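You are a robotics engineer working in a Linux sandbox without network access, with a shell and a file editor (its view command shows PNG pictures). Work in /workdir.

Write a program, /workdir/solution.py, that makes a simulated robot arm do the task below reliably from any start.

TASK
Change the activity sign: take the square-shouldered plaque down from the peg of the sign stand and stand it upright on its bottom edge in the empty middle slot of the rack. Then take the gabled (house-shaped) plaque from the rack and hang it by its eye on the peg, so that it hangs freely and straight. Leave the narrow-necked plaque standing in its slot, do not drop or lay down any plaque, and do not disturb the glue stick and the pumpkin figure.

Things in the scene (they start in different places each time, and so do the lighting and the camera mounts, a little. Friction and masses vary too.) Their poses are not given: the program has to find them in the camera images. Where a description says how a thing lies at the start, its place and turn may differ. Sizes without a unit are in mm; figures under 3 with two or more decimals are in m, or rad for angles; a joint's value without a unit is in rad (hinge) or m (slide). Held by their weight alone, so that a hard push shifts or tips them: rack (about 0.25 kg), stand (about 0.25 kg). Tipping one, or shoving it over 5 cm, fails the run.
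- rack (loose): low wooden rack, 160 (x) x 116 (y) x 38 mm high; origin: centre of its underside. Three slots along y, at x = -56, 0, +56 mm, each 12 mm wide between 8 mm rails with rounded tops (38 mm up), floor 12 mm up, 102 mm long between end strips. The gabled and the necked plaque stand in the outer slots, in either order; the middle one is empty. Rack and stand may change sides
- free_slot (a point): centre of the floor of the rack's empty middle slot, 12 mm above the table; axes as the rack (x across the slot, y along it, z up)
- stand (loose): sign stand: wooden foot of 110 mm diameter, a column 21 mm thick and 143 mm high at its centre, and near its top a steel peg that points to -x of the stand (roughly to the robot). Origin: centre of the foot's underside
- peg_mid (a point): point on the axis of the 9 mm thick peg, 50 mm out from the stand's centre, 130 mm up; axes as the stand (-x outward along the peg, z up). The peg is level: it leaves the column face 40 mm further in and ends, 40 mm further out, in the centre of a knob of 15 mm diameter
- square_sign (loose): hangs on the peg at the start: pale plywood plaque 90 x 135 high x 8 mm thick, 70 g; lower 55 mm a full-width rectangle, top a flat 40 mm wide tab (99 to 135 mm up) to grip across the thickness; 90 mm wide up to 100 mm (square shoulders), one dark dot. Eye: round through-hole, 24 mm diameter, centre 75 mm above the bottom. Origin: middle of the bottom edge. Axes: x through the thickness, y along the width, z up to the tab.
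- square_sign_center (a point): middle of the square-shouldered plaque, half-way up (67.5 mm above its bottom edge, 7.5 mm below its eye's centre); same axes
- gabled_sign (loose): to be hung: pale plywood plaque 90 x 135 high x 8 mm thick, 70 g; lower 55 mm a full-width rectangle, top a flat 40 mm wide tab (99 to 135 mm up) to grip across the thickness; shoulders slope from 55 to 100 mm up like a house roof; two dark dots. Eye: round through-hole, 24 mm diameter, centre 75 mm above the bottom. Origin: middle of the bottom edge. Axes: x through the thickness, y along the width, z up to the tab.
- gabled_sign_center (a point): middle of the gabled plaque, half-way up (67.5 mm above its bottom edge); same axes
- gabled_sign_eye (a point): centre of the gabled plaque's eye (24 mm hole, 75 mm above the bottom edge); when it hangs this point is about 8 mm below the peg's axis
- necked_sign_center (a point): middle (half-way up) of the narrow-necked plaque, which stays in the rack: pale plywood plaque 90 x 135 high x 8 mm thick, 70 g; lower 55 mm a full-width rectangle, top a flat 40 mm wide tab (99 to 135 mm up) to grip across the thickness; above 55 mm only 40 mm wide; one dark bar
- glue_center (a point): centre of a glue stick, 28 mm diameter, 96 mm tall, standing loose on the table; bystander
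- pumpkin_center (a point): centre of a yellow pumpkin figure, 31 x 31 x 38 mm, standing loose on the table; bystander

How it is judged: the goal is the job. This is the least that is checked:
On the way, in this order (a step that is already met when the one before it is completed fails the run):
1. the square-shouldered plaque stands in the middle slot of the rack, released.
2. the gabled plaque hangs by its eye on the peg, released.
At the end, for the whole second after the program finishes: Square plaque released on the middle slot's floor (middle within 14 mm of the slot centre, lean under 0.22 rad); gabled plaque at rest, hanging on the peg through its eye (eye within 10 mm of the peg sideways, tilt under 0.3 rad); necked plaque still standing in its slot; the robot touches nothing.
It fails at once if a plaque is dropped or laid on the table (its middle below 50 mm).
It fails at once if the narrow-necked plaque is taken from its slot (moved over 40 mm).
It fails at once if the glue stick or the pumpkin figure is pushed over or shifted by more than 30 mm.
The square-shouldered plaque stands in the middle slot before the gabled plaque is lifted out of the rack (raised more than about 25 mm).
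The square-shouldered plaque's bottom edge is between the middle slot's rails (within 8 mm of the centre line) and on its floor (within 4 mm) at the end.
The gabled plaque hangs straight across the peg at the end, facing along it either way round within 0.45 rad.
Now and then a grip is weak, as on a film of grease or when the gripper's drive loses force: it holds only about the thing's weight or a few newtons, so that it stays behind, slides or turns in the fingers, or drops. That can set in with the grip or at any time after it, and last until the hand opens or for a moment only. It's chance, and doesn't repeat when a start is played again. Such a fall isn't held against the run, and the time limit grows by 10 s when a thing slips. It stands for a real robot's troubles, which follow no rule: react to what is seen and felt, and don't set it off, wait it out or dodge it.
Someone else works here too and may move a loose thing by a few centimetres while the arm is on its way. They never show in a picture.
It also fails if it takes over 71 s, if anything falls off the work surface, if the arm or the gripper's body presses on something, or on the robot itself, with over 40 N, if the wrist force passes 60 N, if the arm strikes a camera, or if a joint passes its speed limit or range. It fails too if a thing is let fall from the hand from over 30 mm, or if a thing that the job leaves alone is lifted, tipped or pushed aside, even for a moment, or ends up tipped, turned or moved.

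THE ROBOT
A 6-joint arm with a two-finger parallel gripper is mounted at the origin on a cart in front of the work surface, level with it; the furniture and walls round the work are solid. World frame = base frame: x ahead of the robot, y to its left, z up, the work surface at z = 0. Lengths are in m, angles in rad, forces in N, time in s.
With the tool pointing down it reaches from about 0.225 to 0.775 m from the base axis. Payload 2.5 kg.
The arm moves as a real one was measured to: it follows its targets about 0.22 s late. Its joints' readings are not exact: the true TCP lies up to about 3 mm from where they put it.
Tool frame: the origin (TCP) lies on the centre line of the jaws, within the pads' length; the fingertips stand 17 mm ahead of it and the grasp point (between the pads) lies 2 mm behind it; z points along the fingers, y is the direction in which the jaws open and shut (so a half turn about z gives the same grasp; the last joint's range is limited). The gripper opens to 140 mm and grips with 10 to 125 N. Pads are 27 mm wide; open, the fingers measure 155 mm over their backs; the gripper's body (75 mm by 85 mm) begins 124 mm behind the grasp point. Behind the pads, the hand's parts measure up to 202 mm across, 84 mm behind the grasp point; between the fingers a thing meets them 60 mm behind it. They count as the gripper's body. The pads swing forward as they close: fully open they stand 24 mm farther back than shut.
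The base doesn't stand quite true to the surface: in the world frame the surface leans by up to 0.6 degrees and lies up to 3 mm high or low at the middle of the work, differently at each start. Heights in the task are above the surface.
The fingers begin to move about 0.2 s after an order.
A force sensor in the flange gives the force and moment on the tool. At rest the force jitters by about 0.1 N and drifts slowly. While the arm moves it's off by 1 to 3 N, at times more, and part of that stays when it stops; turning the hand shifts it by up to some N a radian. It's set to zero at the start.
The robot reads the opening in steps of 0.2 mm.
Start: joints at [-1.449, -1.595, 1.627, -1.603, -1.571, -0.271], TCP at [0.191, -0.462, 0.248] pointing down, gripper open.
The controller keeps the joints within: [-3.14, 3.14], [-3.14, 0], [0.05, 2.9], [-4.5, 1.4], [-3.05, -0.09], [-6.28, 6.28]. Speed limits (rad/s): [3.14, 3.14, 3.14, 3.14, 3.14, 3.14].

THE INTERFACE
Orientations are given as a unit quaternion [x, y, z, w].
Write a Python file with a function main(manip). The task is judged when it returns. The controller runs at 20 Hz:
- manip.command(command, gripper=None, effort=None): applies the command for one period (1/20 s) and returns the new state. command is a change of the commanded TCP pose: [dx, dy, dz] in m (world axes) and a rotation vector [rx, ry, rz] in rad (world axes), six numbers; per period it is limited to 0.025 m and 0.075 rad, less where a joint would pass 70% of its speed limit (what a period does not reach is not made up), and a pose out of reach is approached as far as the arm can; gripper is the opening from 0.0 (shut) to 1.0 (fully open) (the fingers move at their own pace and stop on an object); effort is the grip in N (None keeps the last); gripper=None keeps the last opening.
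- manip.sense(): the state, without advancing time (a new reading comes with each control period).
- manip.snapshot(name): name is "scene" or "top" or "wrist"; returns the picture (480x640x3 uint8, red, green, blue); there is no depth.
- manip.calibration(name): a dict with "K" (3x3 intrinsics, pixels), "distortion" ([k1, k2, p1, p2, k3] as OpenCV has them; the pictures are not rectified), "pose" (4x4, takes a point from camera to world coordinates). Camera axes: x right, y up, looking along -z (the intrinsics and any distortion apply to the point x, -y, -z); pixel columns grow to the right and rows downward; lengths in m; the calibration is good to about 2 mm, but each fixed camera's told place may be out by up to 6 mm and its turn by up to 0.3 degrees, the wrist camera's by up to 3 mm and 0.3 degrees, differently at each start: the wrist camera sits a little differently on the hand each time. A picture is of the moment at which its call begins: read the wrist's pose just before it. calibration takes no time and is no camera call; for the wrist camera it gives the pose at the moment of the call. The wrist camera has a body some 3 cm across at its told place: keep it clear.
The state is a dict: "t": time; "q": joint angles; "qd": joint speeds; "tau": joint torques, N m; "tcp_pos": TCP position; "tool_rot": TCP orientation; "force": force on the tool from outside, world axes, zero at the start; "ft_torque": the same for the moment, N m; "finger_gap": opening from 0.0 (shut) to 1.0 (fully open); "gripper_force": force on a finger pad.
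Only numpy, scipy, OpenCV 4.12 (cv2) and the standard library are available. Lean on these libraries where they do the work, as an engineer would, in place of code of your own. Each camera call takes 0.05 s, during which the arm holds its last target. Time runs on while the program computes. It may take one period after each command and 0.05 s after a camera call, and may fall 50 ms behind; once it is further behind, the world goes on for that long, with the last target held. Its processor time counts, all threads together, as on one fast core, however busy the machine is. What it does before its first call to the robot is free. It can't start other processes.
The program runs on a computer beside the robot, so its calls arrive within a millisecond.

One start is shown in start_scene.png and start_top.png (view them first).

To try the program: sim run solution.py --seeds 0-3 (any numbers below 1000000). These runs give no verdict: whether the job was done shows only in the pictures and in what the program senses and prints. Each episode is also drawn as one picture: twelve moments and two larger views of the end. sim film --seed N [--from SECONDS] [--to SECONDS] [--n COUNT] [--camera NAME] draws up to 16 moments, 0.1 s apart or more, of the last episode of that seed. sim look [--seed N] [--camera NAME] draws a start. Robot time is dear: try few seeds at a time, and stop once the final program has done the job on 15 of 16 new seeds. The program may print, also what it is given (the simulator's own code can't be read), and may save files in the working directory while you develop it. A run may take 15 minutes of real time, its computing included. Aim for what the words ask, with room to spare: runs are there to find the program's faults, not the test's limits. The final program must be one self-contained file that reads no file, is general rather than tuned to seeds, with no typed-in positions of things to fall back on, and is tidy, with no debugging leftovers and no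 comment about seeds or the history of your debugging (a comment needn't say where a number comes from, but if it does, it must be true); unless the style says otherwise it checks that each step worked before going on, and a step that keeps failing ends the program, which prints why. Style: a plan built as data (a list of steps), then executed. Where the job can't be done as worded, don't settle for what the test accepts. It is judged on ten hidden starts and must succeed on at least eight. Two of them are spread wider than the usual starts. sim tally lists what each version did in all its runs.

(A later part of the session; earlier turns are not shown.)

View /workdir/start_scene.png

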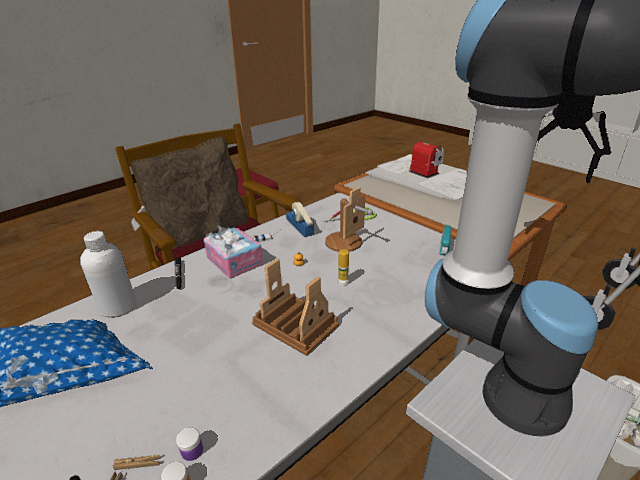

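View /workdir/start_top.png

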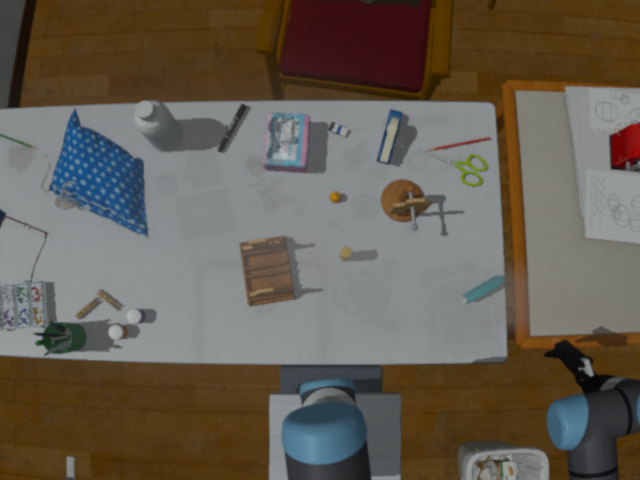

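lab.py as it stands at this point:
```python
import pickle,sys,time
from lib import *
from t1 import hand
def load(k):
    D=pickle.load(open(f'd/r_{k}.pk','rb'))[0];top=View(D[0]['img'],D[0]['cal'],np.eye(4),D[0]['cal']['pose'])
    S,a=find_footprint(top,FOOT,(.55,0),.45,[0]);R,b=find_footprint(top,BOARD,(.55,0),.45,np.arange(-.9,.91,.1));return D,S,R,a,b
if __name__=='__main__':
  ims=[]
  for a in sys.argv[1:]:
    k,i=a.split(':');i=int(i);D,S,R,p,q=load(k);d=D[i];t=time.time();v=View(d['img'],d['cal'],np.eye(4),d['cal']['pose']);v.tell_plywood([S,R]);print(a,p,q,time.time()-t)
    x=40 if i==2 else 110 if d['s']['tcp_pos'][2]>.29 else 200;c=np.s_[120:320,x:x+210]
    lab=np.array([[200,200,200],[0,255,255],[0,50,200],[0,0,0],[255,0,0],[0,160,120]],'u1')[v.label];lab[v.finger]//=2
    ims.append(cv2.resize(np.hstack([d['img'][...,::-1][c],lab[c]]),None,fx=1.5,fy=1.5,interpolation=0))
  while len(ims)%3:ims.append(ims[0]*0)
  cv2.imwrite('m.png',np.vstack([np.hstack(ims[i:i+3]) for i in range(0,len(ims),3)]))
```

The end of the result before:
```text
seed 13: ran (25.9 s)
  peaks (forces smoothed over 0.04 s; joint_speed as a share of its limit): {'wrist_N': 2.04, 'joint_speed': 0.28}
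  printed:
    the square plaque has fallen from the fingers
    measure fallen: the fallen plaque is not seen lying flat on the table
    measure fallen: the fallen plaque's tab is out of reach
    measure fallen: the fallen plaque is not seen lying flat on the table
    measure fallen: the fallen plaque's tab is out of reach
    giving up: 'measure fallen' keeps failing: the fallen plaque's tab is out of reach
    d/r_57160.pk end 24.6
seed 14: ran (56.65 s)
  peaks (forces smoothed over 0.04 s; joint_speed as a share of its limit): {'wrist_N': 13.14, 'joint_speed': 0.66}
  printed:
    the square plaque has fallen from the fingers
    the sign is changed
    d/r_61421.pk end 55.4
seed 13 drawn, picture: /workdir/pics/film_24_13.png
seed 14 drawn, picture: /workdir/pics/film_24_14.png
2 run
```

```bash
cd /workdir; sed -n '/fallen from/,$p' d/r_57160.txt; sed -n '/fallen from/,/measure gabled/p' d/r_61421.txt; sim film --seed 14 --from 20 --to 42 --n 16
```

View /workdir/pics/film_24_13.png

View /workdir/pics/film_24_14.png

```text
!! the square plaque has fallen from the fingers
== 12.7 measure rack again
spot rack 0.6974 0.6403 [-0.006  -0.0012  0.01    0.0037 -0.0014 -0.0405]
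lead -653
confirm rack [-0.0004  0.0003 -0.0002  0.0002 -0.      0.0012] 0.7195
== 15.5 measure fallen
lying [ 0.589   0.1638  0.      0.      0.     -0.5832] 0.5162
!! measure fallen: the fallen plaque is not seen lying flat on the table
== 17.6 measure fallen
lying [ 0.622   0.1728  0.     -0.     -0.     -2.0832] 0.8445
lying [ 0.0013 -0.0033  0.002  -0.0447 -0.0106  0.0193] 0.9928
!! measure fallen: the fallen plaque's tab is out of reach
== 20.1 measure fallen
lying [0.6249 0.1392 0.     0.     0.     2.7   ] 0.3084
!! measure fallen: the fallen plaque is not seen lying flat on the table
== 21.9 measure fallen
lying [ 0.6219  0.1752  0.     -0.     -0.     -2.0832] 0.8511
lying [ 0.0015 -0.0019  0.0001 -0.0439 -0.0002  0.007 ] 0.993
!! measure fallen: the fallen plaque's tab is out of reach
!! giving up: 'measure fallen' keeps failing: the fallen plaque's tab is out of reach
!! d/r_57160.pk end 24.6!! the square plaque has fallen from the fingers
== 12.8 measure rack again
spot rack 0.7304 0.7309 [ 0.0018 -0.0071  0.0021  0.0032  0.0001  0.0241]
lead -737
confirm rack [ 0.0001 -0.0003  0.      0.0002  0.      0.0003] 0.8955
== 15.3 measure fallen
lying [ 0.4194 -0.0184  0.      0.      0.      0.7   ] 0.8577
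lying [ 0.0018 -0.0013 -0.0014 -0.033   0.0025  0.0029] 1
room 0 0.2733
== 17.9 grip fallen
gripped [-0.001  -0.0002 -0.0004 -0.0052 -0.0036  0.0009] 0.9948 0.03735 29.75
== 26.2 turn fallen upright
grip [-0.3172 -0.0424 -0.1893  0.3356  1.8598 -0.3612] 0.7801
== 32.6 seat fallen
grip [-0.3826 -0.024  -0.3008 -0.1735 -1.7145  0.1583] 0.7135
confirm rack [ 0.0001 -0.0003 -0.0005 -0.0001 -0.0002  0.0005] 0.9122
grip [-0.1508  0.0141 -0.1594  3.0747 -4.3941 -1.8131] 0.4461
set_on True 0.000503
== 36.6 release fallen
== 38.5 check square
spot rack 0.561 0.8008 [ 0.0002 -0.0002  0.0001  0.0002  0.     -0.0034]
standing [ 0.0004  0.0019 -0.     -0.0007 -0.0019  0.0066] 0.9565
== 41.0 measure gabled
picture: /workdir/pics/part_0_14.png
```

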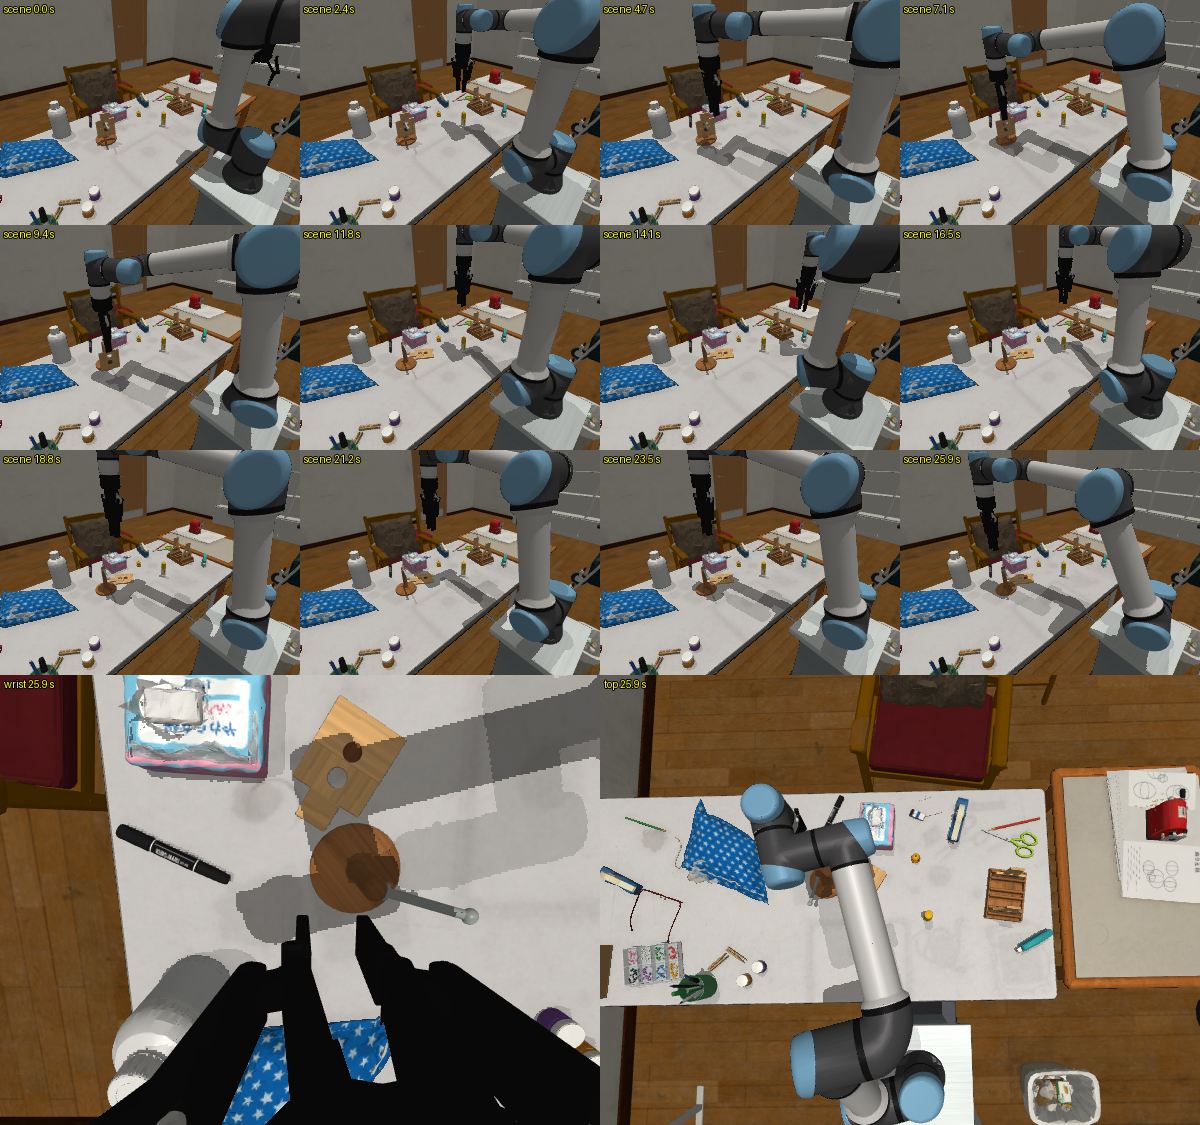

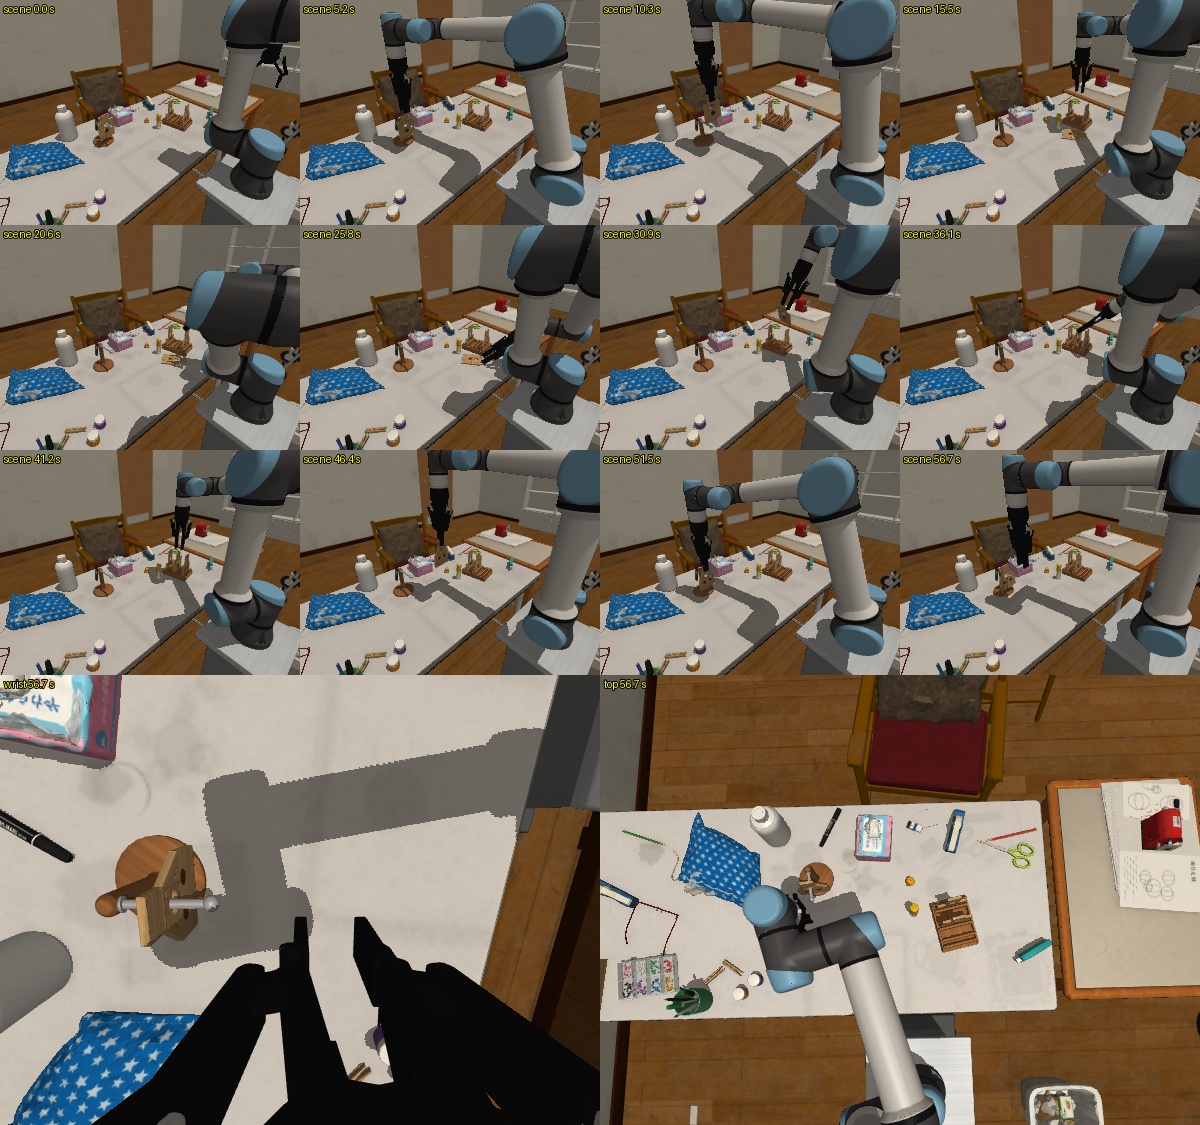

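```bash
cd /workdir; (cat dev.py fault.py; cat <<'E'
arm_shift("measure square",["stand"],(.03,-.035,0));arm_shift("measure rack",["rack"],(-.03,.035,.15));arm_shift("seat square",["rack"],(.02,.03,.1))
arm_shift("measure gabled",["rack"],(.035,-.03,-.15));arm_shift("face peg",["stand"],(-.035,.03,.2));arm_shift("thread gabled",["stand"],(0,.008,0))
E
) > f2.py; (cat dev.py fault.py; echo 'arm_drop("draw square to knob",0.4);arm_drop("lift gabled",0.2);arm_drop("lower gabled",0.3)') > f3.py;  (cat dev.py fault.py; echo 'arm_drop("face peg",1.7)') > f4.py
sim run f2.py --seeds 16; sim run f3.py --seeds 17; sim run f4.py --seeds 18-19
```

```text
seed 16: ran (44.25 s)
  peaks (forces smoothed over 0.04 s; joint_speed as a share of its limit): {'wrist_N': 7.98, 'joint_speed': 0.29}
  printed:
    seat square: the rack has moved
    thread gabled: the stand has moved
    the sign is changed
    d/r_56574.pk end 43.0
seed 16 drawn, picture: /workdir/pics/film_25_16.png
1 run
seed 17: ran (43.85 s)
  peaks (forces smoothed over 0.04 s; joint_speed as a share of its limit): {'wrist_N': 10.41, 'joint_speed': 0.34}
  printed:
    draw square to knob: the hand met something on its way
    the plaque has slipped in the fingers
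    lift gabled: the grip does not hold
    lower gabled: the hand met something on its way
    lower gabled: the hand met something on its way
    lower gabled: the hand met something on its way
    lower gabled: the hand met something on its way
    giving up: 'lower gabled' keeps failing: the hand met something on its way
    d/r_52846.pk end 42.5
seed 17 drawn, picture: /workdir/pics/film_26_17.png
1 run
seed 18: stopped at 33.64 s: the force at the wrist passed 60 N (33.64 s)
  peaks (forces smoothed over 0.04 s; joint_speed as a share of its limit): {'wrist_N': 67.58, 'joint_speed': 0.3}
  printed:
    the gabled plaque has fallen from the fingers
seed 19: ran (7.9 s)
  peaks (forces smoothed over 0.04 s; joint_speed as a share of its limit): {'wrist_N': 0.84, 'joint_speed': 0.32}
  printed:
    measure square: the plaque is not seen on the peg
    measure square: the plaque is not seen on the peg
    measure square: the plaque is not seen on the peg
    measure square: the plaque is not seen on the peg
    giving up: 'measure square' keeps failing: the plaque is not seen on the peg
    d/r_57690.pk end 6.6
seed 18 drawn, picture: /workdir/pics/film_28_18.png
seed 19 drawn, picture: /workdir/pics/film_28_19.png
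2 run
```

```bash
cd /workdir; cat d/r_57690.txt | head -12; sed -n '/thread gabled/,$p' d/r_52846.txt; sim film --seed 18 --from 24 --to 34 --n 12; sim film --seed 17 --from 35 --to 42 --n 12 --camera wrist; python3 lab.py 57690:2 57690:4 57690:6
```

View /workdir/m.png

View /workdir/pics/film_28_18.png

View /workdir/pics/film_26_17.png

```text
== 0.0 find rack and stand
top [0.469 0.162 0.    0.    0.    0.   ] 0.8791 [ 0.562 -0.138  0.     0.     0.    -0.3  ] 0.87
== 0.0 measure square
tips [-0.002  -0.0011 -0.0002 -0.      0.     -0.    ] 0.9811
spot stand 0.5274
hanging 0.2796
!! measure square: the plaque is not seen on the peg
== 3.4 measure square
tips [-0.0001 -0.      0.     -0.      0.     -0.    ] 0.9811
spot stand 0.564
hanging 0.1789
!! measure square: the plaque is not seen on the peg
== 36.8 thread gabled
grip [-0.0565  0.0186 -0.1547  1.7839  1.0176 -0.0082] 0.7624
confirm stand [-0.0002 -0.      0.0001 -0.0001  0.0002 -0.0029] 0.8701
== 38.0 lower gabled
!! lower gabled: the hand met something on its way
== 39.2 lower gabled
!! lower gabled: the hand met something on its way
== 40.3 lower gabled
!! lower gabled: the hand met something on its way
== 41.4 lower gabled
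!! lower gabled: the hand met something on its way
!! giving up: 'lower gabled' keeps failing: the hand met something on its way
!! d/r_52846.pk end 42.5picture: /workdir/pics/part_1_18.png
picture: /workdir/pics/part_2_17.png
57690:2 0.8790960311889648 0.8700481653213501 0.01757669448852539
Traceback (most recent call last):
  File "/workdir/lab.py", line 12, in <module>
    lab=np.array([[200,200,200],[0,255,255],[0,50,200],[0,0,0],[255,0,0],[0,160,120]],'u1')[v.label];lab[v.finger]//=2
                                                                                                         ^^^^^^^^
AttributeError: 'View' object has no attribute 'finger'
```

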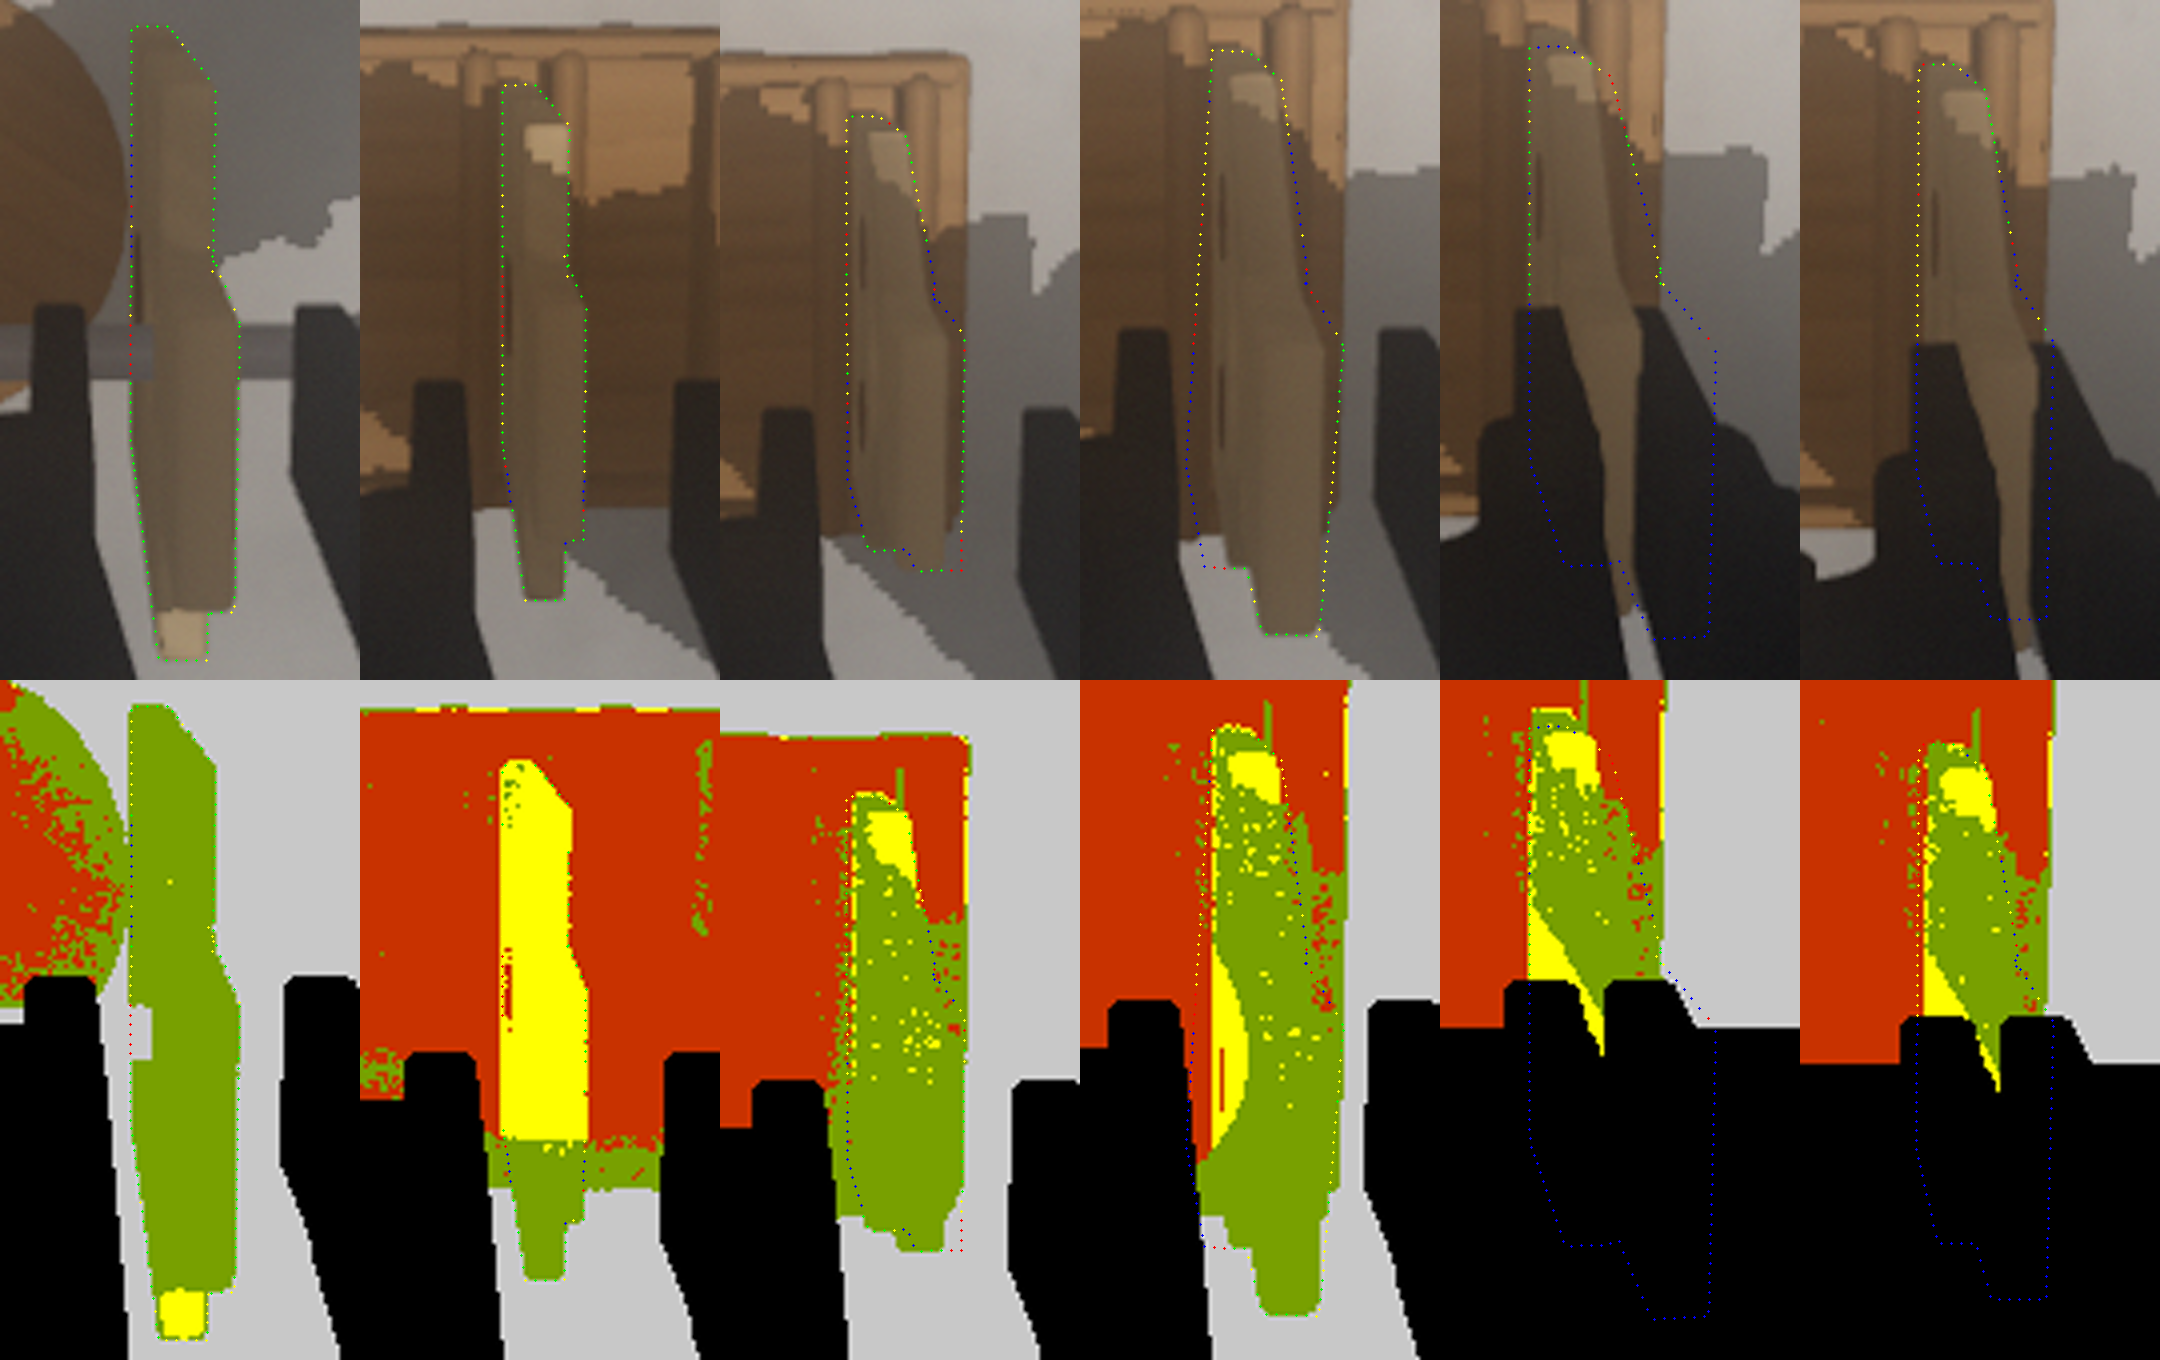

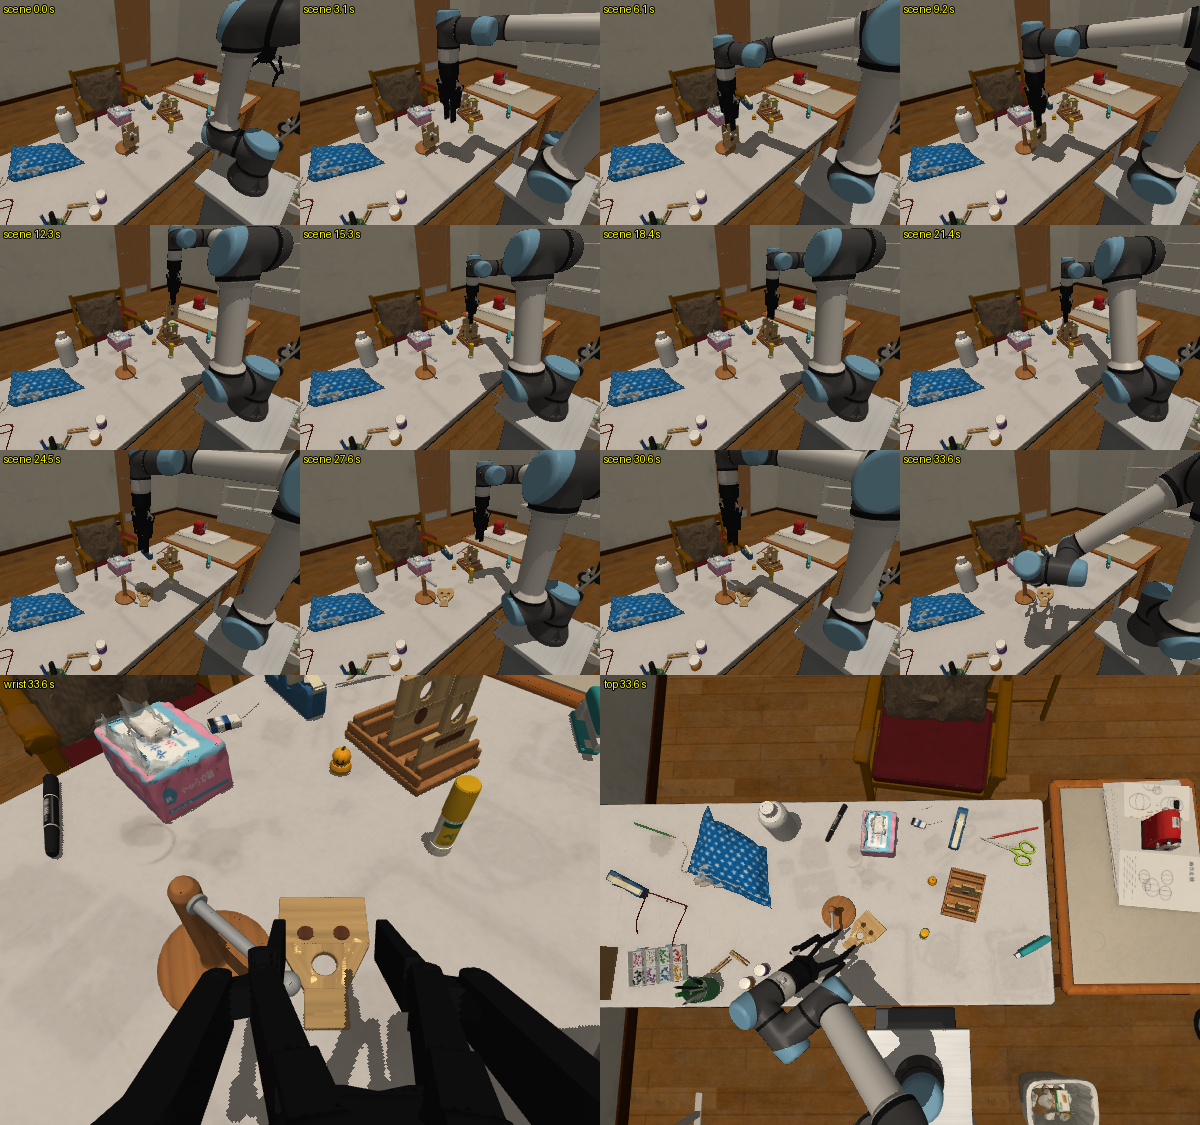

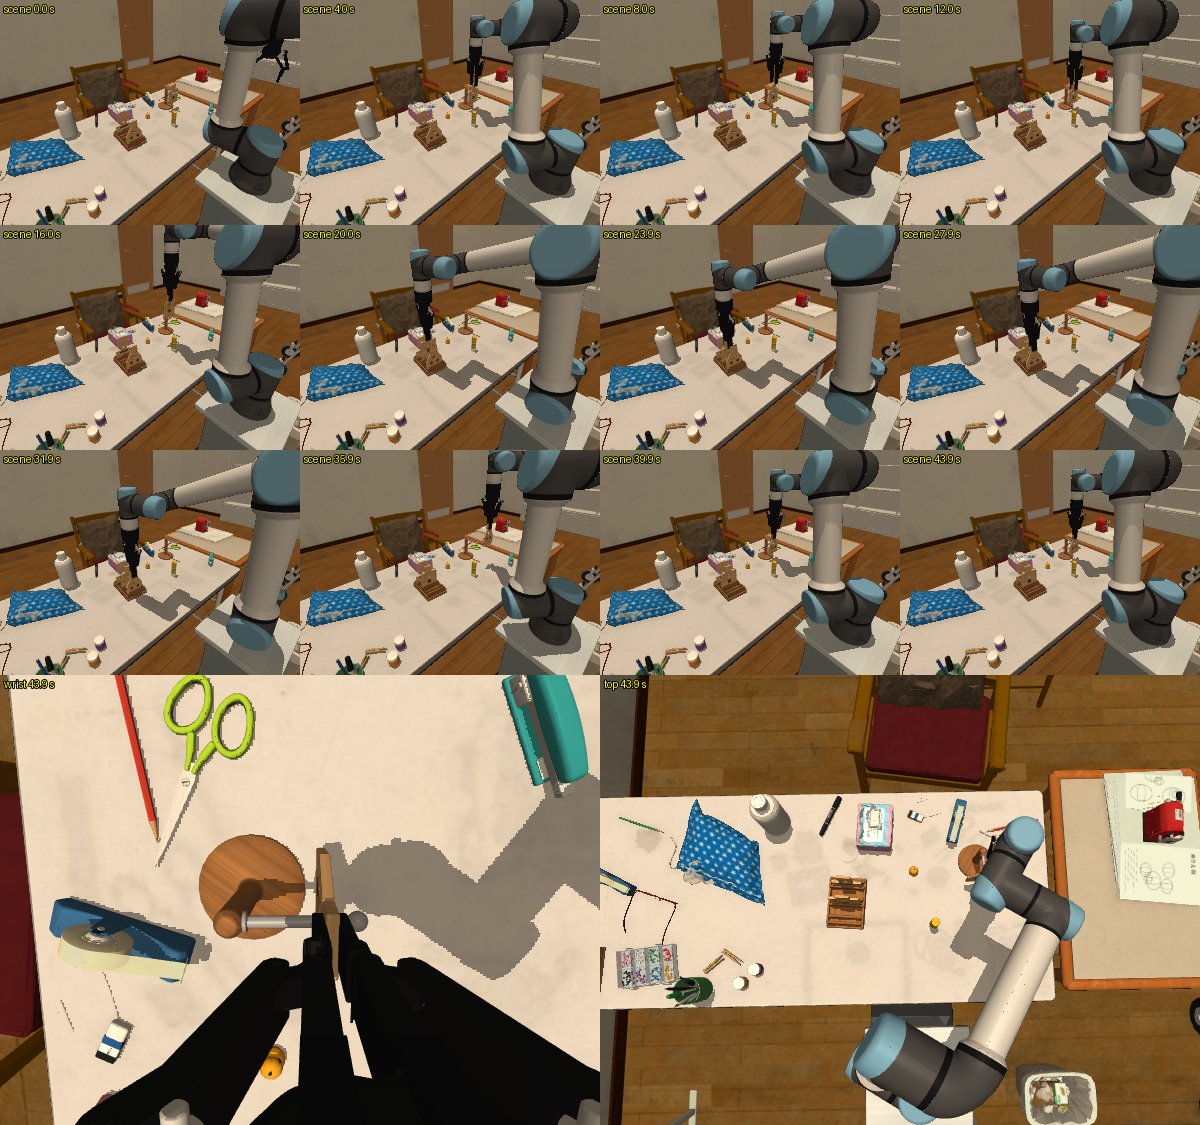

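```bash
cd /workdir; sed -i 's/;lab\[v.finger\]\/\/=2//; s/x=40 if i==2/x=40 if i==2 or d["s"]["finger_gap"]>.2 and d["s"]["tcp_pos"][2]>.24/' lab.py; python3 lab.py 57690:2 57690:4 57690:6; python3 - <<'E'
from lab import *
d=pickle.load(open('d/r_57690.pk','rb'))[0][2];v=View(d['img'],d['cal'],np.eye(4),d['cal']['pose']);c=np.s_[120:320,40:250]
H=np.histogram2d(v.paleness[c].ravel(),v.chroma[c].ravel(),(300,315),[[-.1,.3],[0,.42]])[0][::-1]
H=cv2.cvtColor(np.clip(np.log1p(H)*70,0,255).astype('u1'),8);H[::75,::4]=H[::4,::75]=(0,0,255)
m=cv2.imread('m.png');m[:,-315:]=H;cv2.imwrite('m.png',m)
E
```

View /workdir/m.png

```text
57690:2 0.8790960311889648 0.8700481653213501 0.012610197067260742
57690:4 0.8790960311889648 0.8700481653213501 0.012166738510131836
57690:6 0.8790960311889648 0.8700481653213501 0.009673357009887695
```

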